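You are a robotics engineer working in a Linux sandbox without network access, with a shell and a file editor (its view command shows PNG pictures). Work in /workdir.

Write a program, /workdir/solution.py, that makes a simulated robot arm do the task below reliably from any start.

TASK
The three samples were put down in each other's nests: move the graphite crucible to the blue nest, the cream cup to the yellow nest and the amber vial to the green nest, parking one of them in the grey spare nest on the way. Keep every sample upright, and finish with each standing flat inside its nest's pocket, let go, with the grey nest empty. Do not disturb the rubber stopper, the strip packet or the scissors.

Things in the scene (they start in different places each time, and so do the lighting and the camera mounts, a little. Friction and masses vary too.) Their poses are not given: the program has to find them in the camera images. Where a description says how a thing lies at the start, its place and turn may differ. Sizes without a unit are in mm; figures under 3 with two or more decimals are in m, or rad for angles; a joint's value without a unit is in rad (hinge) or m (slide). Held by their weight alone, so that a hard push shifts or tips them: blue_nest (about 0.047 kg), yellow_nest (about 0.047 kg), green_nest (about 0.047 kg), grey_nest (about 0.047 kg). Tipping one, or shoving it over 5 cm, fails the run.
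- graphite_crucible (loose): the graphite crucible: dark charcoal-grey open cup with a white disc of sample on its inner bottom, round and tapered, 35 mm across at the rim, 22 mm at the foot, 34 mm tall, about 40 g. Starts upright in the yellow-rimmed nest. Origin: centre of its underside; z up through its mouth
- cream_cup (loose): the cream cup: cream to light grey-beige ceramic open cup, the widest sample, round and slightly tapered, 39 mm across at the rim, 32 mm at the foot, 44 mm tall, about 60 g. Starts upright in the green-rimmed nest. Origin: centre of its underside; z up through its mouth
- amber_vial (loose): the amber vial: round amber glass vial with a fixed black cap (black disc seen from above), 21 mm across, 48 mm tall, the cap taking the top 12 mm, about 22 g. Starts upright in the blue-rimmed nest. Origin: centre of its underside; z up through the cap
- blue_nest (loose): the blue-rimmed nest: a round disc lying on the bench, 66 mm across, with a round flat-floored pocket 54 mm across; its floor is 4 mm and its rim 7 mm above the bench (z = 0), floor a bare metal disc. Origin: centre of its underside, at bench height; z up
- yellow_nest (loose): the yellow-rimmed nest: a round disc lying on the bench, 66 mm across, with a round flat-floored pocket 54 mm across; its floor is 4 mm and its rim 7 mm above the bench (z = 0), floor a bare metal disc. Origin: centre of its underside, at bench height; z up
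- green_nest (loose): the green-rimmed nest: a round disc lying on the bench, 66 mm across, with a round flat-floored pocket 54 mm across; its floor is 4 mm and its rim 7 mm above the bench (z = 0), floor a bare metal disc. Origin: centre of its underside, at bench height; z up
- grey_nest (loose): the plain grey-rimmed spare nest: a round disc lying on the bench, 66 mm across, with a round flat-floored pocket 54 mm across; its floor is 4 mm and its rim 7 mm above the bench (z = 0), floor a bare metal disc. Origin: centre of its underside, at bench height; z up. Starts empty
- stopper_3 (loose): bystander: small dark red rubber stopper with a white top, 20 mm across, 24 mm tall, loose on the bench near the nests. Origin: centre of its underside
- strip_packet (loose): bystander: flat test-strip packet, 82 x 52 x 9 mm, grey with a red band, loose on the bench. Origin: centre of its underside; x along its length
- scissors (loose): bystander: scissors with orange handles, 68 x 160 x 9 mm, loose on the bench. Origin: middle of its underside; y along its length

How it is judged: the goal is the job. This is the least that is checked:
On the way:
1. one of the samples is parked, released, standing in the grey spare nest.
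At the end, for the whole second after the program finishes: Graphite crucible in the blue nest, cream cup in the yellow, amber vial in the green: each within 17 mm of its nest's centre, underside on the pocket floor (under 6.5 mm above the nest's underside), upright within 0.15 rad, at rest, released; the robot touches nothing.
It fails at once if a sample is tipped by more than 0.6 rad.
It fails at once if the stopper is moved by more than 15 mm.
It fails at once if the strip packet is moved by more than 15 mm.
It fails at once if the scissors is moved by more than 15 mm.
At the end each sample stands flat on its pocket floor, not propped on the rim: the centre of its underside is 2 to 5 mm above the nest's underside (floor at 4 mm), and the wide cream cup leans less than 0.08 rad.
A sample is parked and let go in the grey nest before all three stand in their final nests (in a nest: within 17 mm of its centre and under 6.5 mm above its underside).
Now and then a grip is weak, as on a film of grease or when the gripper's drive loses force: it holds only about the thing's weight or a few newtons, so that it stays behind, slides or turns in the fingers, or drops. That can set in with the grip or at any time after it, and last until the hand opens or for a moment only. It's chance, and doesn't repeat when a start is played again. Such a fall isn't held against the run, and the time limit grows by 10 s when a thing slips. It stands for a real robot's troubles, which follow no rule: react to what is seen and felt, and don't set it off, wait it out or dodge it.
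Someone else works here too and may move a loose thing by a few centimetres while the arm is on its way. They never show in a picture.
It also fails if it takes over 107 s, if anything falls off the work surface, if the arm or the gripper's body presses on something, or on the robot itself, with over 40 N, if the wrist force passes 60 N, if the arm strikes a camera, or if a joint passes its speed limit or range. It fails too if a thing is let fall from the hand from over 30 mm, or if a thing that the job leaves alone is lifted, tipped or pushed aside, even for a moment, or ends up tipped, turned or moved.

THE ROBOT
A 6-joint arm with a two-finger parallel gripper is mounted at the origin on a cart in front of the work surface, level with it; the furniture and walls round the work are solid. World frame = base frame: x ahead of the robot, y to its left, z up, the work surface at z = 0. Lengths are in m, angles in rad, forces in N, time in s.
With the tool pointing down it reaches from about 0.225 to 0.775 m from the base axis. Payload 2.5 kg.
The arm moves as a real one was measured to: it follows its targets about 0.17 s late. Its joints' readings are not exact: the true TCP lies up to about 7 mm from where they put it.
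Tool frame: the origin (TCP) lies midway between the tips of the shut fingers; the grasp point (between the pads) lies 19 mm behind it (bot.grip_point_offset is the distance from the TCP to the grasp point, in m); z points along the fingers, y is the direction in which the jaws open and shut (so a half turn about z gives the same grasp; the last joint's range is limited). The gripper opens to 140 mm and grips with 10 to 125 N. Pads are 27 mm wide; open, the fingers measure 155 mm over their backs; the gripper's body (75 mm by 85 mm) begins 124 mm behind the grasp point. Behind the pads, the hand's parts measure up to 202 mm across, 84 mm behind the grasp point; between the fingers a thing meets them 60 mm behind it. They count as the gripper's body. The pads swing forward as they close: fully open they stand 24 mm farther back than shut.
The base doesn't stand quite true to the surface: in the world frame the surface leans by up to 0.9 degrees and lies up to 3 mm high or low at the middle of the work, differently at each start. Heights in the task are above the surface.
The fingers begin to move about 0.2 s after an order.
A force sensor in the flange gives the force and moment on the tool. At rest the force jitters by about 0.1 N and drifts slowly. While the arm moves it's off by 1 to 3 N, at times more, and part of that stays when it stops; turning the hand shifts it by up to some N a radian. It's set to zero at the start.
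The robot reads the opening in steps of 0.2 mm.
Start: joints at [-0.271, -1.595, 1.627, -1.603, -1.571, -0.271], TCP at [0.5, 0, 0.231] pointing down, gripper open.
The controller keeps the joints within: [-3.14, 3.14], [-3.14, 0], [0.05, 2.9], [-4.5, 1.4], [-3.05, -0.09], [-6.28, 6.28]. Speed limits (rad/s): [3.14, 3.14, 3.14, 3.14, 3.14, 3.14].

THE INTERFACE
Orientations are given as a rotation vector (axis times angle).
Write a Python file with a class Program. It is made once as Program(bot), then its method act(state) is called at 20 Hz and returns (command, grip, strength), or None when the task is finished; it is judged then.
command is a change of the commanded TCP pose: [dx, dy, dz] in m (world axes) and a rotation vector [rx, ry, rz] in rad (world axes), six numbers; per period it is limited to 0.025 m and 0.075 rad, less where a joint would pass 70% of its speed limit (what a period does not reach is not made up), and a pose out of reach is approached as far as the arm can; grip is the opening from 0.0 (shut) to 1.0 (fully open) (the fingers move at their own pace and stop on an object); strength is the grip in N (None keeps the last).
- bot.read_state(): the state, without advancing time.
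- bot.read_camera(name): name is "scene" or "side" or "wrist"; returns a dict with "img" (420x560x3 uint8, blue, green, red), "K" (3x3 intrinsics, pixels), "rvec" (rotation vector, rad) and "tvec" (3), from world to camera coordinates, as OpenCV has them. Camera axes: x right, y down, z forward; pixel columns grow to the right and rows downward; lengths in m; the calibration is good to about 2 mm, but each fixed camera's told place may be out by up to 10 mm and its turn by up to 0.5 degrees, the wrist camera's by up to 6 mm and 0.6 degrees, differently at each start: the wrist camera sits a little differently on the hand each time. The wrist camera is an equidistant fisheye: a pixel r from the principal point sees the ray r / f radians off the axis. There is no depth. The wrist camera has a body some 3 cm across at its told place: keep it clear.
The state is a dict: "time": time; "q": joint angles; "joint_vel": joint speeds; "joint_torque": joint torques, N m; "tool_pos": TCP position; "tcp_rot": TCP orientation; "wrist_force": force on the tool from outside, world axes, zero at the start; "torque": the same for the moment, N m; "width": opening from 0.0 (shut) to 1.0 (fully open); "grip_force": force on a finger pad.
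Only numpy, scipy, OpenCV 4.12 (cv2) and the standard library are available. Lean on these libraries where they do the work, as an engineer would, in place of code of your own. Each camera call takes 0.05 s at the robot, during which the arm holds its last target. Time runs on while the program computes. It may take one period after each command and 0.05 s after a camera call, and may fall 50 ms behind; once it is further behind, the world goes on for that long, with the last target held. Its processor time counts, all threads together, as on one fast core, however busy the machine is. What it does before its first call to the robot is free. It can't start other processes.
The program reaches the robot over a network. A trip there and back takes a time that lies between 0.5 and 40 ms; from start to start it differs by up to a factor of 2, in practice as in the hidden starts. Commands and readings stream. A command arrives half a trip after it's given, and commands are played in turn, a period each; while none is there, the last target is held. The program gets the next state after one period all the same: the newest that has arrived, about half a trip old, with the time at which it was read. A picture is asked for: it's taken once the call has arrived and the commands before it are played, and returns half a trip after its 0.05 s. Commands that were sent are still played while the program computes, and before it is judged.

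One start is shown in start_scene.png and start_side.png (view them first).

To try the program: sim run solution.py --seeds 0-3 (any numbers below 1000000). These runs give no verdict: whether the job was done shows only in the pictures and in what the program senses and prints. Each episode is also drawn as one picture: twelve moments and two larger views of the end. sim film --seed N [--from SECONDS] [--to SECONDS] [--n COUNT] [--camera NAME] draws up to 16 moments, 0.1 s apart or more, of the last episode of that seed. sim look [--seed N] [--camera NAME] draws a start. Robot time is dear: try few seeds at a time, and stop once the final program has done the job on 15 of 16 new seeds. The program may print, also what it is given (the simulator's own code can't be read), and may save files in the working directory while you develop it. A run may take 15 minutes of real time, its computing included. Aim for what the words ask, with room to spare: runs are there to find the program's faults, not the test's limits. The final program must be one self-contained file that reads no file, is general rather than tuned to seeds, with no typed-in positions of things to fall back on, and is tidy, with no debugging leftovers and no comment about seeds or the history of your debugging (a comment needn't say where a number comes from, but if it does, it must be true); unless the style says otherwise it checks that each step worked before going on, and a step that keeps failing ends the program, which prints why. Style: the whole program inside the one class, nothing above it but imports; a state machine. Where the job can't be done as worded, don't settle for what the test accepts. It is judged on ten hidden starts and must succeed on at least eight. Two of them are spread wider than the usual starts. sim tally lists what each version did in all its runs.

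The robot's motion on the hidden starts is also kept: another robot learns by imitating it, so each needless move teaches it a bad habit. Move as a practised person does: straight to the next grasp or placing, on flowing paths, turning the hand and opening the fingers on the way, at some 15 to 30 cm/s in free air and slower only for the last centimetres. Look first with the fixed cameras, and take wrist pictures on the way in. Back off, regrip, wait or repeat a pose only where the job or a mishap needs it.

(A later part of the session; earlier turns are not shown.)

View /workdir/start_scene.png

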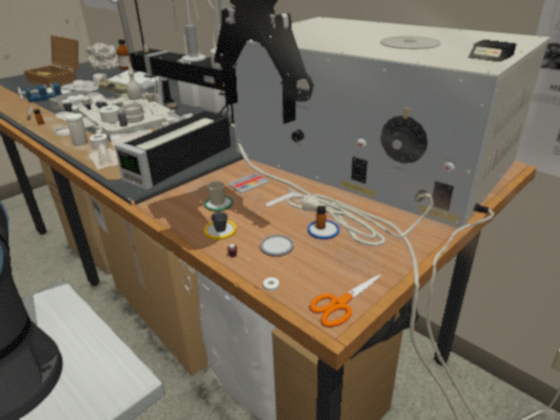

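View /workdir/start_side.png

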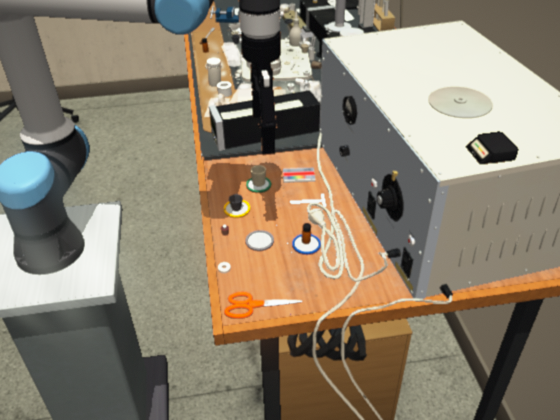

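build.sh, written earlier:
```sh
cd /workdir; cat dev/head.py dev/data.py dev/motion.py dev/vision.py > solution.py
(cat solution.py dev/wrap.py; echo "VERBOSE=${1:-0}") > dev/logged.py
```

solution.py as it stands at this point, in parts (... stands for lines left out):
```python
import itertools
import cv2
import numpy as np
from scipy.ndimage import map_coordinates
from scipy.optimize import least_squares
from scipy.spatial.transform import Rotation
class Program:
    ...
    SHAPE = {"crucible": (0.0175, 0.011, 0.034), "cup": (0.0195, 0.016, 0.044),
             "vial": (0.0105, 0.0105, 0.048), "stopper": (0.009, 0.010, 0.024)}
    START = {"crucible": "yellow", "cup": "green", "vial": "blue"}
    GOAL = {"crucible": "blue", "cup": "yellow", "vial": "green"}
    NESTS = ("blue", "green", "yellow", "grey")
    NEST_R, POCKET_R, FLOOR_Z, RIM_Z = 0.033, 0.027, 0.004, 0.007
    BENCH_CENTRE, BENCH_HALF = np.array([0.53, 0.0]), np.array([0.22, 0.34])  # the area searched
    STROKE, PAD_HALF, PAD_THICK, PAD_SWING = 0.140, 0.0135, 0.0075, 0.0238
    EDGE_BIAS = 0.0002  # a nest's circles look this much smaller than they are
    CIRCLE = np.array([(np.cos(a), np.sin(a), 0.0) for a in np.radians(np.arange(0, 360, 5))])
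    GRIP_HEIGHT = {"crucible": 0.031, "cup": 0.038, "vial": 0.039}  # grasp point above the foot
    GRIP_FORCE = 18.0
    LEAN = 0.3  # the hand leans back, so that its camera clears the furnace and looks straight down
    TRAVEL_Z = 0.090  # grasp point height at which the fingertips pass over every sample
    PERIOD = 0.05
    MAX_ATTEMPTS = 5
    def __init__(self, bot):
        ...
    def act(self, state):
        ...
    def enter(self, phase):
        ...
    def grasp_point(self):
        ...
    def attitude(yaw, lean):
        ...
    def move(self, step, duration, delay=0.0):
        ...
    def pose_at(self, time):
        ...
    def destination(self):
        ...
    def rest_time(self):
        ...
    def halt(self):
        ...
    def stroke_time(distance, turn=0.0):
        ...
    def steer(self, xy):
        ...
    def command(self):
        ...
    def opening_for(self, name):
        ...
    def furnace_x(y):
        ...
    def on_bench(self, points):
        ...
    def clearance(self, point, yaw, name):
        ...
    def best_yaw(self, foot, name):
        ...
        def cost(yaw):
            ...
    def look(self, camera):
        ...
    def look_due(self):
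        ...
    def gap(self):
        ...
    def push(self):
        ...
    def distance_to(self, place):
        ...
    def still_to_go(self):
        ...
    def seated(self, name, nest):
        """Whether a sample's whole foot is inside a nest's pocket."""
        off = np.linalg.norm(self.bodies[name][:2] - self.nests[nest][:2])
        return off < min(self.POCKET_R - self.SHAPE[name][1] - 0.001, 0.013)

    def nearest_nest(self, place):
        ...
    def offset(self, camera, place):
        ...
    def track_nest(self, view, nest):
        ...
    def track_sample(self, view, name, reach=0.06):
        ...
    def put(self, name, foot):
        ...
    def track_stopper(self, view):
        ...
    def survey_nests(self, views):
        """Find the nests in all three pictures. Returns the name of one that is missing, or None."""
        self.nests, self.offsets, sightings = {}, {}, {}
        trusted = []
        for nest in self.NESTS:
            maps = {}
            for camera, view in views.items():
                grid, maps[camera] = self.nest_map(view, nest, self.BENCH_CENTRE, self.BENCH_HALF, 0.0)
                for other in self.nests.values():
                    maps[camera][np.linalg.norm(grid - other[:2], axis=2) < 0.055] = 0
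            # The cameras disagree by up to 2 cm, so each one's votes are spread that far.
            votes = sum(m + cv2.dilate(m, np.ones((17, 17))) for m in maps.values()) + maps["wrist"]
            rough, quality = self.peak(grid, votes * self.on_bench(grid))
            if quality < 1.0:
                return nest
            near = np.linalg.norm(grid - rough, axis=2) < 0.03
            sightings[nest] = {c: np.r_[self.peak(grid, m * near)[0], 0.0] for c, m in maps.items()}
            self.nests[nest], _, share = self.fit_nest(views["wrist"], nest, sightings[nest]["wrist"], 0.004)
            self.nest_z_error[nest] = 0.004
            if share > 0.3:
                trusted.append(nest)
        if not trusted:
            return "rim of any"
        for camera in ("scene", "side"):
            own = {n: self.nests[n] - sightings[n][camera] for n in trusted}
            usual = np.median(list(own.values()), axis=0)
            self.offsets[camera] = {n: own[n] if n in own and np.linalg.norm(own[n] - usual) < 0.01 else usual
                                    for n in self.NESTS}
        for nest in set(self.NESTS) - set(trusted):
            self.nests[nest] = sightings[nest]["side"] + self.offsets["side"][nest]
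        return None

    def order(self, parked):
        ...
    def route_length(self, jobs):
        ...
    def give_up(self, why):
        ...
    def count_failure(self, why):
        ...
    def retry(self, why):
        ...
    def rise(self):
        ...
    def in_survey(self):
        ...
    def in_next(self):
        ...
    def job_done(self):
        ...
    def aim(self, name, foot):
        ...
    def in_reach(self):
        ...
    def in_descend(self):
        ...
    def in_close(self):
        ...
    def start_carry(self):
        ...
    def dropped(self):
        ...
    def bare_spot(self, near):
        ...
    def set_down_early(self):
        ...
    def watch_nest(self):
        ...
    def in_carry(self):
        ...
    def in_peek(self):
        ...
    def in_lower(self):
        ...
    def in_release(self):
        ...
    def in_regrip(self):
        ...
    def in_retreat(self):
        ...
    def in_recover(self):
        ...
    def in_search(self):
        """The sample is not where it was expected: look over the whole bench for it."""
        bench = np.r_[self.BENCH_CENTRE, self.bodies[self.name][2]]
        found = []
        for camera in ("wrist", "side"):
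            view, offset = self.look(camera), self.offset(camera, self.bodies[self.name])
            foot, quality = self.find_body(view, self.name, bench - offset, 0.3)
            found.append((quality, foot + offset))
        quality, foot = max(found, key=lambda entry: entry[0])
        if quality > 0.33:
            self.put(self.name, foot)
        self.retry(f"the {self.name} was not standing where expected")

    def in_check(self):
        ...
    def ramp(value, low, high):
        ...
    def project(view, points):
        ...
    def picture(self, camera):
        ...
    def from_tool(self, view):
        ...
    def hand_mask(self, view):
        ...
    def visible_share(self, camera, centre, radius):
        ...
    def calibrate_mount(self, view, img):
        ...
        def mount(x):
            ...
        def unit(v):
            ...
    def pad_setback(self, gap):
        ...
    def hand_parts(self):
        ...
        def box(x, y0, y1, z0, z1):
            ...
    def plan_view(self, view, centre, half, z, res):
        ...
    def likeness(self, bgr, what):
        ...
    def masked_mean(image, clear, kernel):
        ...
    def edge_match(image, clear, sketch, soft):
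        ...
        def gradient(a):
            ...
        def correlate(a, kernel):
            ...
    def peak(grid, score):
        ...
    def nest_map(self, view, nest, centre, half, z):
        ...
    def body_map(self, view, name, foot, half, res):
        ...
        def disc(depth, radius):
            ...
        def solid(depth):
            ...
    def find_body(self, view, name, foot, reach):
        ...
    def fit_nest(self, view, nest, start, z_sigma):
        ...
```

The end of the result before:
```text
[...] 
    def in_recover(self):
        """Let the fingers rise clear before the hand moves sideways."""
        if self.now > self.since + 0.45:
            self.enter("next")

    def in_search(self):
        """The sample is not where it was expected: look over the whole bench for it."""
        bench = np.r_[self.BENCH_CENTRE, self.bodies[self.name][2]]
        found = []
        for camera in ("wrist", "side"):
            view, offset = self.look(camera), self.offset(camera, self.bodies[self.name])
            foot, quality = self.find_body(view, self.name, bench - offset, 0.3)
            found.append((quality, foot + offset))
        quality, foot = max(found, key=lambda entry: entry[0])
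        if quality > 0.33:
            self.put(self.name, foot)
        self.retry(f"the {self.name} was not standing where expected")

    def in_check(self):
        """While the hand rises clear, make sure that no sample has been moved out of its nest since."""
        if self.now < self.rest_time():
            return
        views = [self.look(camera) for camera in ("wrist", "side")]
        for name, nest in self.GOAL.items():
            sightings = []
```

```bash
cd /workdir; python3 - <<'E'
def sub(s,a,b):
    assert s.count(a)==1,(s.count(a),a); return s.replace(a,b)
s=open('dev/motion.py').read()
s=sub(s,'''        off = np.linalg.norm(self.bodies[name][:2] - self.nests[nest][:2])
        return off < min(self.POCKET_R - self.SHAPE[name][1] - 0.001, 0.013)
''','''        _, foot_r, height = self.SHAPE[name]
        # It is located by its top, which would lean inwards this far if the foot were on the rim.
        lean = height * (self.RIM_Z - self.FLOOR_Z) / (2 * foot_r)
        return np.linalg.norm(self.bodies[name][:2] - self.nests[nest][:2]) < self.POCKET_R - foot_r - lean
''')
s=sub(s,"if quality < 1.0:","if quality < 0.8:")
open('dev/motion.py','w').write(s)
E
sh dev/build.sh 0
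cat > dev/inject.py <<'E'

_Logged = Program
class Program(_Logged):
    done=set(); until=-1
    def act(s,st):
        r=super().act(st)
        if r and s.phase=='carry' and s.name not in s.done and len(s.jobs)<4 and s.distance_to(s.picked_at)>.01:
            s.done.add(s.name); s.until=s.now+.2; print('INJECT drop',s.name,s.now)
        if r and s.now<s.until: r=(r[0],(2*s.SHAPE[s.name][0]+.002)/.14,r[2])
        return r
E
cat dev/logged.py dev/inject.py > dev/faulty.py; sim run dev/faulty.py --seeds 36-38 | grep -v 'body\|nest .* False'
```

```text
seed 36: ran (19.25 s, 0.78 s of it while the program computed)
  peaks (forces smoothed over 0.04 s; joint_speed as a share of its limit): {'wrist_N': 19.08, 'joint_speed': 0.37}
  printed:
    LOG 1799220149982
       4.97 cup touch -0.4 mm, Fz 11.3, gap 37.1
            seated off [ 1.1 -0.6  4. ] yaw 0.00
    INJECT drop vial 8.2333
      !! 8.48 carry vial gf 0.0 [-26.  38.  64.]
    trying again: the vial slipped out of the fingers
    8.73 recover vial gp=[ 581.6 -136.6  111.9] gap=4.8
    10.50 search vial gp=[ 581.6 -136.6   93.3] gap=51.0
    trying again: the vial was not standing where expected
    10.73 recover vial gp=[ 581.6 -136.6   93.3] gap=51.0
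    13.87 search vial gp=[621.8 227.8  93.4] gap=51.0
    trying again: the vial was not standing where expected
    14.11 recover vial gp=[621.8 227.8  93.4] gap=51.0
    15.77 search vial gp=[621.8 227.8  93.4] gap=51.0
    trying again: the vial was not standing where expected
    16.01 recover vial gp=[621.8 227.8  93.4] gap=51.0
    17.64 search vial gp=[621.8 227.8  93.4] gap=51.0
    stopping: the vial was not standing where expected, after 5 tries
    17.87 end vial gp=[621.8 227.8  93.4] gap=51.0
seed 37: ran (32.55 s, 0.82 s of it while the program computed)
  peaks (forces smoothed over 0.04 s; joint_speed as a share of its limit): {'wrist_N': 12.37, 'joint_speed': 0.33}
  printed:
    LOG 1799220149723
       4.79 cup touch +1.0 mm, Fz 1.5, gap 36.8
            seated off [ 1.4 -0.9  4. ] yaw 0.00
    INJECT drop vial 7.8083
      !! 8.07 carry vial gf 0.0 [ 46. -36.  41.]
    trying again: the vial slipped out of the fingers
    8.34 recover vial gp=[ 584.2 -124.1   85.8] gap=1.5
    10.01 search vial gp=[ 584.2 -124.1   95.9] gap=51.0
    trying again: the vial was not standing where expected
    10.19 recover vial gp=[ 584.2 -124.1   95.9] gap=51.0
    13.21 search vial gp=[625.9 206.7  83. ] gap=51.0
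    trying again: the vial was not standing where expected
    13.43 recover vial gp=[626.  206.7  83. ] gap=51.0
      !! 16.90 carry vial gf 19.8 [ 0. -0.  0.]
       18.93 vial touch -1.2 mm, Fz 6.5, gap 19.2
            seated off [0.5 1.1 4. ] yaw 0.00
    INJECT drop crucible 23.0333
      !! 23.28 carry crucible gf 0.0 [ -9. -47.  40.]
    trying again: the crucible slipped out of the fingers
    23.53 recover crucible gp=[509.4 128.8  73.8] gap=18.8
    25.24 search crucible gp=[509.4 128.8  88.2] gap=65.0
    trying again: the crucible was not standing where expected
    25.48 recover crucible gp=[509.4 128.8  88.2] gap=65.0
    27.23 search crucible gp=[480.6 138.   88.2] gap=65.0
    trying again: the crucible was not standing where expected
    27.46 recover crucible gp=[480.6 138.   88.2] gap=65.0
    29.12 search crucible gp=[480.6 138.   88.2] gap=65.0
    trying again: the crucible was not standing where expected
    29.37 recover crucible gp=[480.6 138.   88.2] gap=65.0
    30.99 search crucible gp=[480.6 138.   88.2] gap=65.0
    stopping: the crucible was not standing where expected, after 5 tries
    31.18 end crucible gp=[480.6 138.   88.2] gap=65.0
seed 38: ran (17.39 s, 0.78 s of it while the program computed)
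  peaks (forces smoothed over 0.04 s; joint_speed as a share of its limit): {'wrist_N': 12.62, 'joint_speed': 0.38}; upsets: ['grey_nest was moved 34 mm at 1.1 s']
  printed:
    LOG 1799220149792
          shift side grey [-1.6 -5.4]
          shift scene grey [-5.3 -4.4]
       4.99 cup touch +0.1 mm, Fz 6.8, gap 37.1
            seated off [ 1.2 -0.4  4. ] yaw 0.00
    INJECT drop vial 7.875
      !! 8.12 carry vial gf 0.0 [-46.  -2.  40.]
    trying again: the vial slipped out of the fingers
    8.39 recover vial gp=[436.9  48.9  81.9] gap=1.5
    10.19 search vial gp=[434.5  48.7  93.5] gap=51.0
    trying again: the vial was not standing where expected
    10.38 recover vial gp=[434.5  48.7  93.5] gap=51.0
    12.04 search vial gp=[434.4  48.7  92.5] gap=51.0
    trying again: the vial was not standing where expected
    12.28 recover vial gp=[434.4  48.7  92.5] gap=51.0
    13.94 search vial gp=[434.4  48.7  92.5] gap=51.0
    trying again: the vial was not standing where expected
    14.17 recover vial gp=[434.4  48.7  92.5] gap=51.0
    15.79 search vial gp=[434.4  48.7  92.7] gap=51.0
    stopping: the vial was not standing where expected, after 5 tries
    16.02 end vial gp=[434.4  48.7  92.7] gap=51.0
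seed 36 drawn, picture: /workdir/pics/film_40_36.png
seed 37 drawn, picture: /workdir/pics/film_40_37.png
seed 38 drawn, picture: /workdir/pics/film_40_38.png
3 run
```

```bash
cd /workdir; python3 -c "
exec(open('dev/rl.py').read())
I=[]
for tag,a,b in((1799220149982,9,14),(1799220149723,8.5,15),(1799220149723,23.5,28),(1799220149792,8.5,12)):
    P=[r for r in load(tag)[1] if r['cam']=='wrist' and a<r['state']['time']<b]
    P=[P[i] for i in np.linspace(0,len(P)-1,4).astype(int)]
    I.append(np.hstack([cv2.putText(r['shot']['img'][60:380,60:500].copy(),'%.1f'%r['state']['time'],(3,14),0,.5,(255,255,0)) for r in P]))
cv2.imwrite('dev/o.png',np.vstack(I))"
```

View /workdir/dev/o.png

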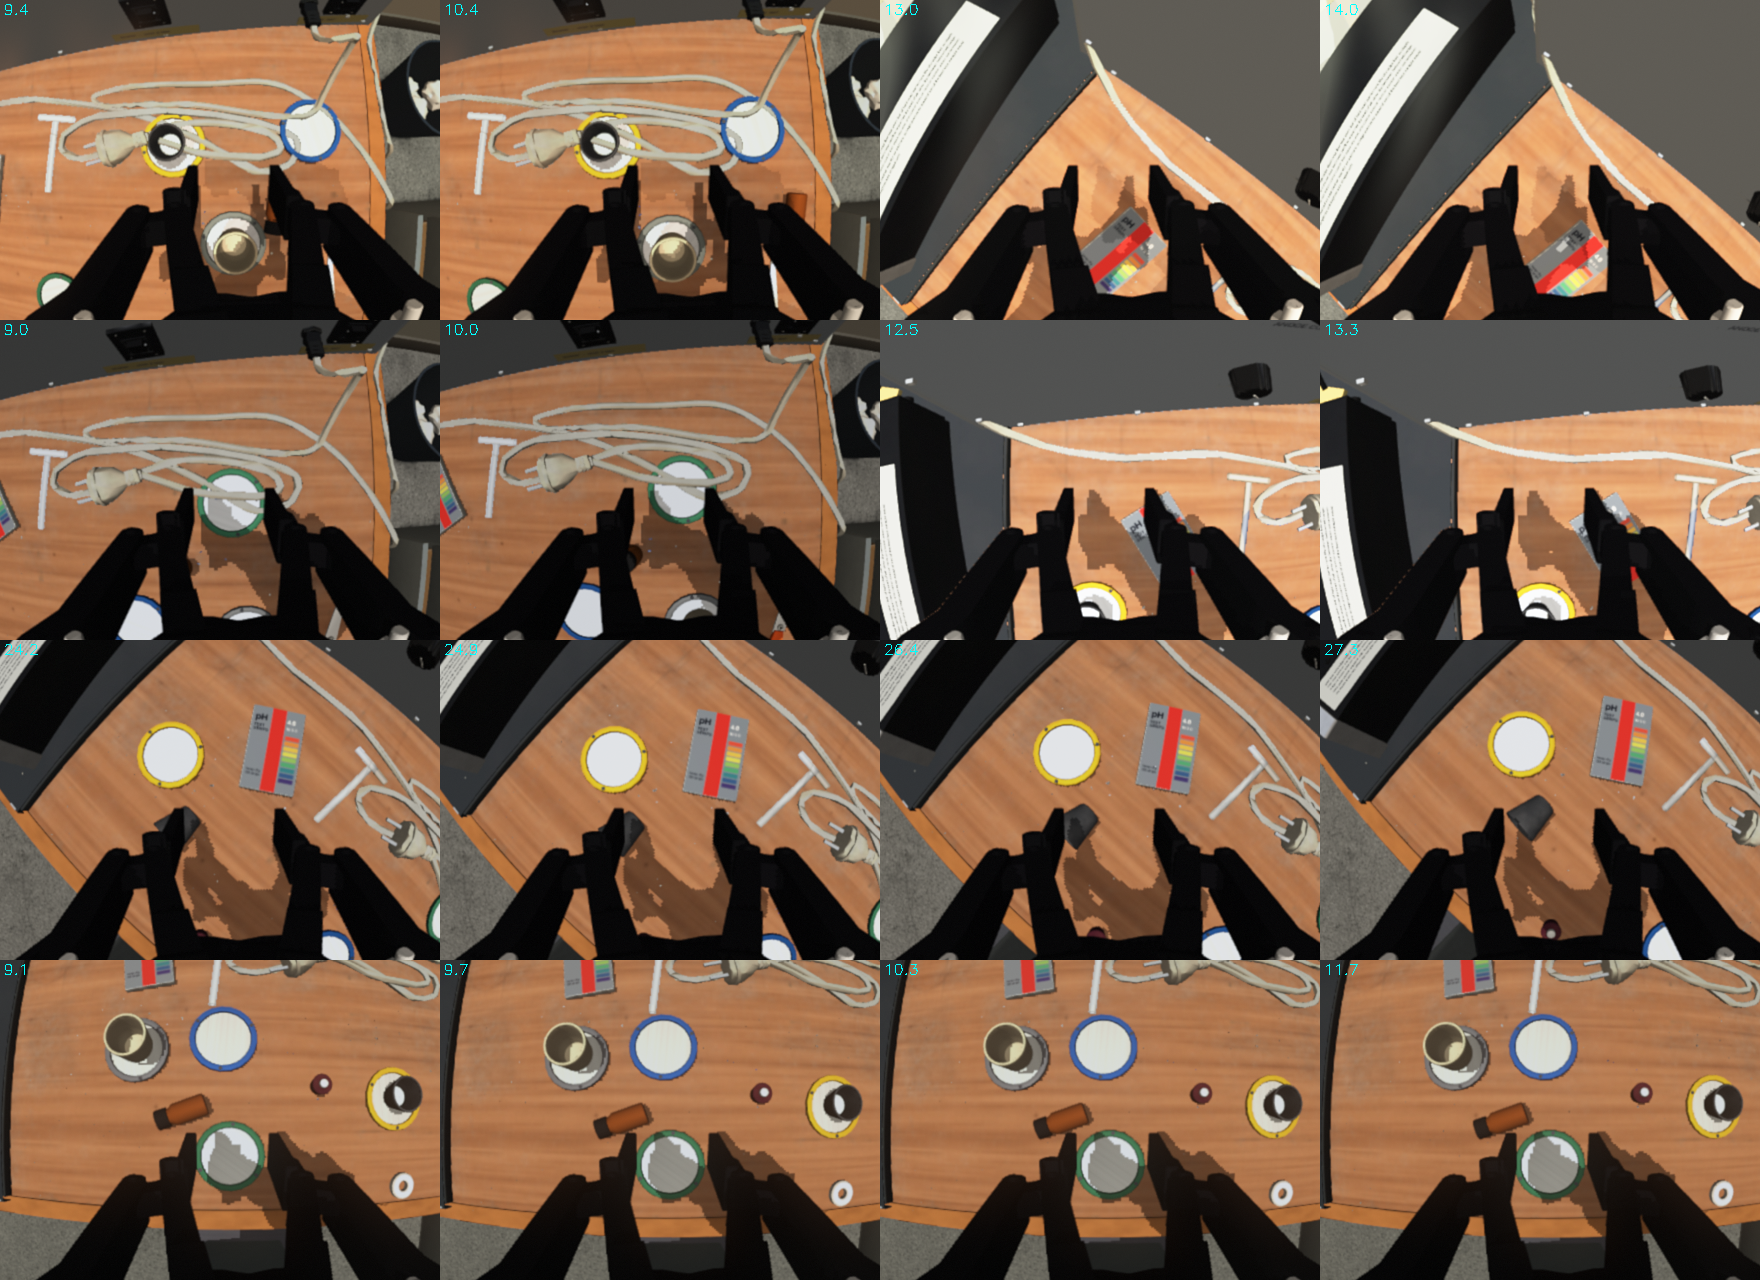

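```bash
cd /workdir; python3 - <<'E'
def sub(s,a,b):
    assert s.count(a)==1,(s.count(a),a); return s.replace(a,b)
s=open('dev/motion.py').read()
s=sub(s,'''look over the whole bench for it."""
        bench = np.r_[self.BENCH_CENTRE, self.bodies[self.name][2]]
''','''look farther around, from the side as well."""
''')
s=sub(s,"bench - offset, 0.3)","self.bodies[self.name] - offset, 0.14)")
s=sub(s,'f"the {self.name} was not standing where expected"','f"the {self.name} is not standing upright where it should be"')
open('dev/motion.py','w').write(s)
E
sh dev/build.sh 0; sim run solution.py --seeds 1000-1007 | tee dev/f1.txt
```

```text
seed 1000: ran (20.82 s, 0.33 s of it while the program computed)
  peaks (forces smoothed over 0.04 s; joint_speed as a share of its limit): {'wrist_N': 20.34, 'joint_speed': 0.56}; upsets: ['grey_nest was moved 30 mm at 1.0 s']
  printed:
    trying again: the cup is not standing upright where it should be
    trying again: the cup is not standing upright where it should be
    trying again: the cup is not standing upright where it should be
    trying again: the cup is not standing upright where it should be
    stopping: the cup is not standing upright where it should be, after 5 tries
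seed 1001: ran (24.99 s, 0.42 s of it while the program computed)
  peaks (forces smoothed over 0.04 s; joint_speed as a share of its limit): {'wrist_N': 18.01, 'joint_speed': 0.38}; upsets: ['grey_nest was moved 31 mm at 3.7 s']
  printed:
    all three samples were set down in their own nests
seed 1002: ran (26.67 s, 0.48 s of it while the program computed)
  peaks (forces smoothed over 0.04 s; joint_speed as a share of its limit): {'wrist_N': 16.55, 'joint_speed': 0.28}
  printed:
    trying again: the grip on the vial was weak
    all three samples were set down in their own nests
seed 1003: ran (23.87 s, 0.43 s of it while the program computed)
  peaks (forces smoothed over 0.04 s; joint_speed as a share of its limit): {'wrist_N': 15.17, 'joint_speed': 0.36}; upsets: ['grey_nest was moved 34 mm at 1.0 s']
  printed:
    trying again: the vial was moved
    all three samples were set down in their own nests
seed 1004: ran (23.4 s, 0.47 s of it while the program computed)
  peaks (forces smoothed over 0.04 s; joint_speed as a share of its limit): {'wrist_N': 15.97, 'joint_speed': 0.39}; upsets: ['grey_nest was moved 32 mm at 1.0 s']
  printed:
    all three samples were set down in their own nests
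seed 1005: ran (23.25 s, 0.45 s of it while the program computed)
  peaks (forces smoothed over 0.04 s; joint_speed as a share of its limit): {'wrist_N': 17.02, 'joint_speed': 0.4}
  printed:
    all three samples were set down in their own nests
seed 1006: ran (27.81 s, 0.47 s of it while the program computed)
  peaks (forces smoothed over 0.04 s; joint_speed as a share of its limit): {'wrist_N': 15.49, 'joint_speed': 0.43}; upsets: ['grey_nest was moved 27 mm at 3.5 s']
  printed:
    trying again: the grip on the vial was weak
    all three samples were set down in their own nests
seed 1007: ran (22.98 s, 0.57 s of it while the program computed)
  peaks (forces smoothed over 0.04 s; joint_speed as a share of its limit): {'wrist_N': 26.65, 'joint_speed': 0.39}; upsets: ['grey_nest was moved 19 mm at 1.1 s']
  printed:
    all three samples were set down in their own nests
seed 1000 drawn, picture: /workdir/pics/film_48_1000.png
seed 1001 drawn, picture: /workdir/pics/film_48_1001.png
seed 1002 drawn, picture: /workdir/pics/film_48_1002.png
seed 1003 drawn, picture: /workdir/pics/film_48_1003.png
seed 1004 drawn, picture: /workdir/pics/film_48_1004.png
seed 1005 drawn, picture: /workdir/pics/film_48_1005.png
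seed 1006 drawn, picture: /workdir/pics/film_48_1006.png
seed 1007 drawn, picture: /workdir/pics/film_48_1007.png
8 run
```

View /workdir/pics/film_48_1000.png

```bash
cd /workdir; sh dev/build.sh 1; sim run dev/logged.py --seeds 1000-1000 | head -75;  sim run dev/logged.py --seeds 1003-1003 | tee dev/last.txt | grep -B14 -A8 'trying'; grep LOG dev/last.txt
```

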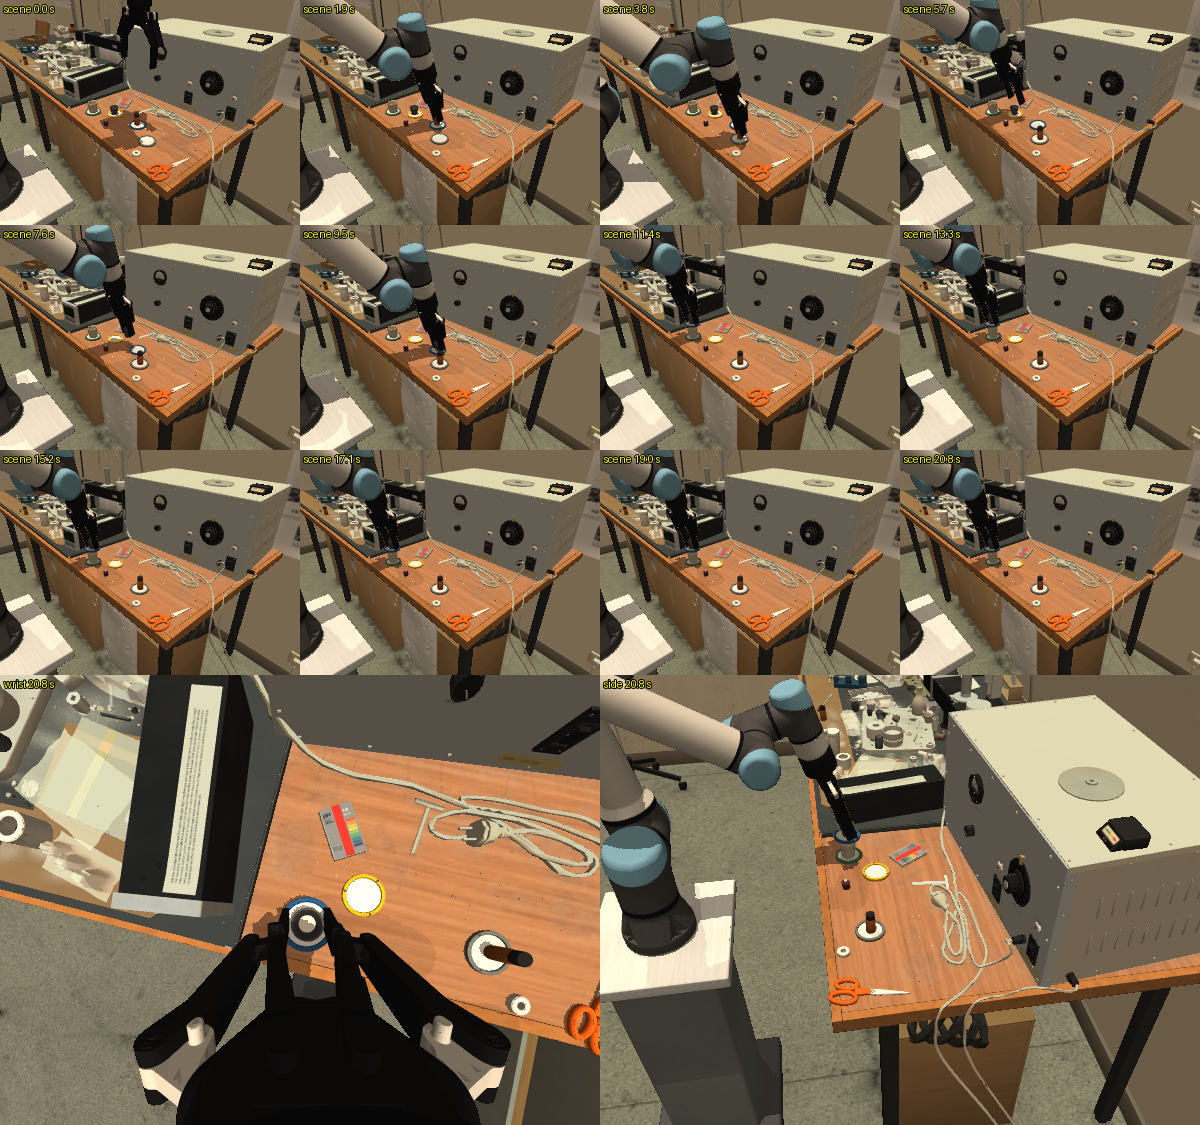

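```text
seed 1000: ran (22.22 s, 0.48 s of it while the program computed)
  peaks (forces smoothed over 0.04 s; joint_speed as a share of its limit): {'wrist_N': 18.25, 'joint_speed': 0.56}; upsets: ['grey_nest was moved 30 mm at 1.0 s']
  printed:
    LOG 1799220683663
    0.00 survey None gp=[500.   0. 250.] gap=140.0
    0.18 next None gp=[500.   0. 250.] gap=140.0
    0.59 reach vial gp=[500.   0. 250.] gap=140.0
          0.76 nest wrist blue True [507.6  -2.4  -3.9] 5.1
          0.76 body reach wrist vial [506.8   2.6   0.1] 0.71
    0.76 descend vial gp=[500.3  -0.1 248. ] gap=140.0
          1.07 nest wrist blue True [507.6  -2.2  -2.5] 4.1
          1.07 body descend wrist vial [506.8   2.7   1.5] 0.73
          1.39 nest wrist blue True [507.   -2.   -2.1] 2.1
          1.39 body descend wrist vial [505.9   3.    1.9] 0.78
    1.54 close vial gp=[507.    2.5  60.7] gap=51.0
    1.94 carry vial gp=[506.1   3.   41.9] gap=19.3
      !! 2.64 carry vial gf 10.4 [-2. -5. 35.]
          shift side grey [-10.4  27.5]
          2.71 nest side grey True [453.4 -76.8  -3. ] 4.0
          3.02 nest side grey True [453.4 -76.8  -3. ] 4.0
    3.02 lower vial gp=[473.  -64.6  80.8] gap=20.0
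          3.33 nest side grey True [453.4 -76.8  -3. ] 4.0
      !! 4.08 lower vial gf 22.3 [-52. -80.   1.]
    4.08 release vial gp=[453.7 -76.9  40.9] gap=19.0
       4.08 vial touch +0.9 mm, Fz 13.7, gap 19.0
    4.33 retreat vial gp=[453.6 -76.9  41.2] gap=27.0
          4.64 nest wrist grey True [452.1 -75.8  -1.7] 1.3
          4.64 body retreat wrist vial [454.  -73.5   2.3] 0.82
            seated off [1.9 2.3 4. ] yaw 0.00
    4.64 next vial gp=[453.3 -76.7  52.5] gap=51.0
    4.64 reach crucible gp=[453.3 -76.7  52.5] gap=51.0
          5.46 nest wrist yellow True [491.6 124.7  -4.9] 2.7
          5.46 body reach wrist crucible [487.1 126.   -0.9] 0.78
    5.61 descend crucible gp=[483.8  82.4  88.4] gap=65.0
          5.78 nest wrist yellow True [491.9 124.5  -3.2] 2.0
          5.78 body descend wrist crucible [487.6 126.9   0.8] 0.87
          6.09 nest wrist yellow True [491.8 124.7  -3. ] 1.5
          6.09 body descend wrist crucible [487.4 126.7   1. ] 0.85
    6.24 close crucible gp=[487.8 126.8  51.1] gap=65.0
    6.64 carry crucible gp=[487.9 126.9  33.2] gap=32.8
          7.41 nest wrist blue True [507.4  -1.4   0.2] 2.7
          7.72 nest side blue True [507.4  -1.4   0.2] 2.7
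    7.77 lower crucible gp=[502.4  33.7  73.1] gap=32.7
          8.03 nest side blue True [507.4  -1.4   0.2] 2.7
    8.88 release crucible gp=[507.4  -1.4  34.9] gap=32.7
       8.88 crucible touch -0.2 mm, Fz 5.3, gap 32.7
    9.13 retreat crucible gp=[507.4  -1.4  35.1] gap=40.7
          9.44 nest wrist blue True [506.6  -1.8  -1.3] 1.0
          9.44 body retreat wrist crucible [507.   -1.3   2.7] 0.87
            seated off [0.4 0.4 4. ] yaw 0.00
    9.44 next crucible gp=[507.2  -1.4  48.4] gap=65.0
    9.44 reach cup gp=[507.2  -1.4  48.4] gap=65.0
          10.71 nest wrist green True [433.1 203.3  -4.8] 2.0
          10.71 body reach wrist cup [431.3 202.2  -0.8] 0.65
    10.71 descend cup gp=[434.  197.7  86.5] gap=68.9
          11.03 nest wrist green True [433.  203.5  -4.5] 1.8
          11.03 body descend wrist cup [430.9 202.6  -0.5] 0.66
          11.34 nest wrist green True [432.9 203.5  -4.9] 1.2
          11.34 body descend wrist cup [431.1 202.3  -0.9] 0.66
    11.49 close cup gp=[431.  202.6  43.3] gap=68.9
    11.89 carry cup gp=[431.1 202.7  37.9] gap=37.1
          12.66 nest wrist yellow True [492.5 124.6  -2.3] 2.3
    12.86 lower cup gp=[465.9 158.7  78.6] gap=37.1
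          13.02 nest side yellow True [492.5 124.6  -2.3] 2.3
    14.02 release cup gp=[492.5 124.6  39.5] gap=37.1
       14.02 cup touch -0.3 mm, Fz 5.3, gap 37.1
    14.27 retreat cup gp=[492.5 124.6  39.7] gap=45.0
          14.58 nest wrist yellow True [491.7 124.6  -3.2] 1.2
          14.58 body retreat wrist cup [491.9 124.3   0.8] 0.7
            seated off [ 0.3 -0.3  4. ] yaw 0.25
    14.58 next cup gp=[492.4 124.5  52.5] gap=68.9
    14.58 reach vial gp=[492.4 124.5  52.5] gap=68.9
          15.79 nest wrist grey True [452.3 -75.8  -1.7] 2.0
          15.79 body reach wrist vial [453.9 -73.5   2.3] 0.76
    15.79 descend vial gp=[455.1 -68.5  92.8] gap=51.0
seed 1003: ran (24.03 s, 0.49 s of it while the program computed)
  peaks (forces smoothed over 0.04 s; joint_speed as a share of its limit): {'wrist_N': 18.3, 'joint_speed': 0.36}; upsets: ['grey_nest was moved 34 mm at 1.0 s']
  printed:
    LOG 1799220791976
    0.00 survey None gp=[500.   0. 250.] gap=140.0
    0.18 next None gp=[500.   0. 250.] gap=140.0
    0.61 reach vial gp=[500.   0. 250.] gap=140.0
          0.78 nest wrist blue True [440.1  77.6  -3.4] 5.5
          0.78 body reach wrist vial [443.   77.6   0.6] 0.66
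          1.09 nest wrist blue True [440.2  77.4  -3.1] 4.9
          1.09 body reach wrist vial [443.  101.2   0.9] 0.44
    1.44 descend vial gp=[462.3  65.2 138.6] gap=51.0
          1.60 nest wrist blue True [441.6  76.9   0. ] 2.3
          1.60 body descend wrist vial [444.6  77.8   4. ] 0.77
    trying again: the vial was moved
    1.60 recover vial gp=[451.4  88.5 109.2] gap=51.0
    2.10 next vial gp=[445.8  97.6  96.5] gap=51.0
    2.15 reach vial gp=[445.8  97.6  96.5] gap=51.0
          2.42 nest wrist blue True [441.9  76.9   1.6] 2.1
          2.42 body reach wrist vial [445.3  76.9   5.6] 0.81
    2.42 descend vial gp=[445.5  92.1  95.8] gap=51.0
          2.73 nest wrist blue True [441.8  76.9   1.5] 1.8
          2.73 body descend wrist vial [444.5  77.7   5.5] 0.82
    LOG 1799220791976
```

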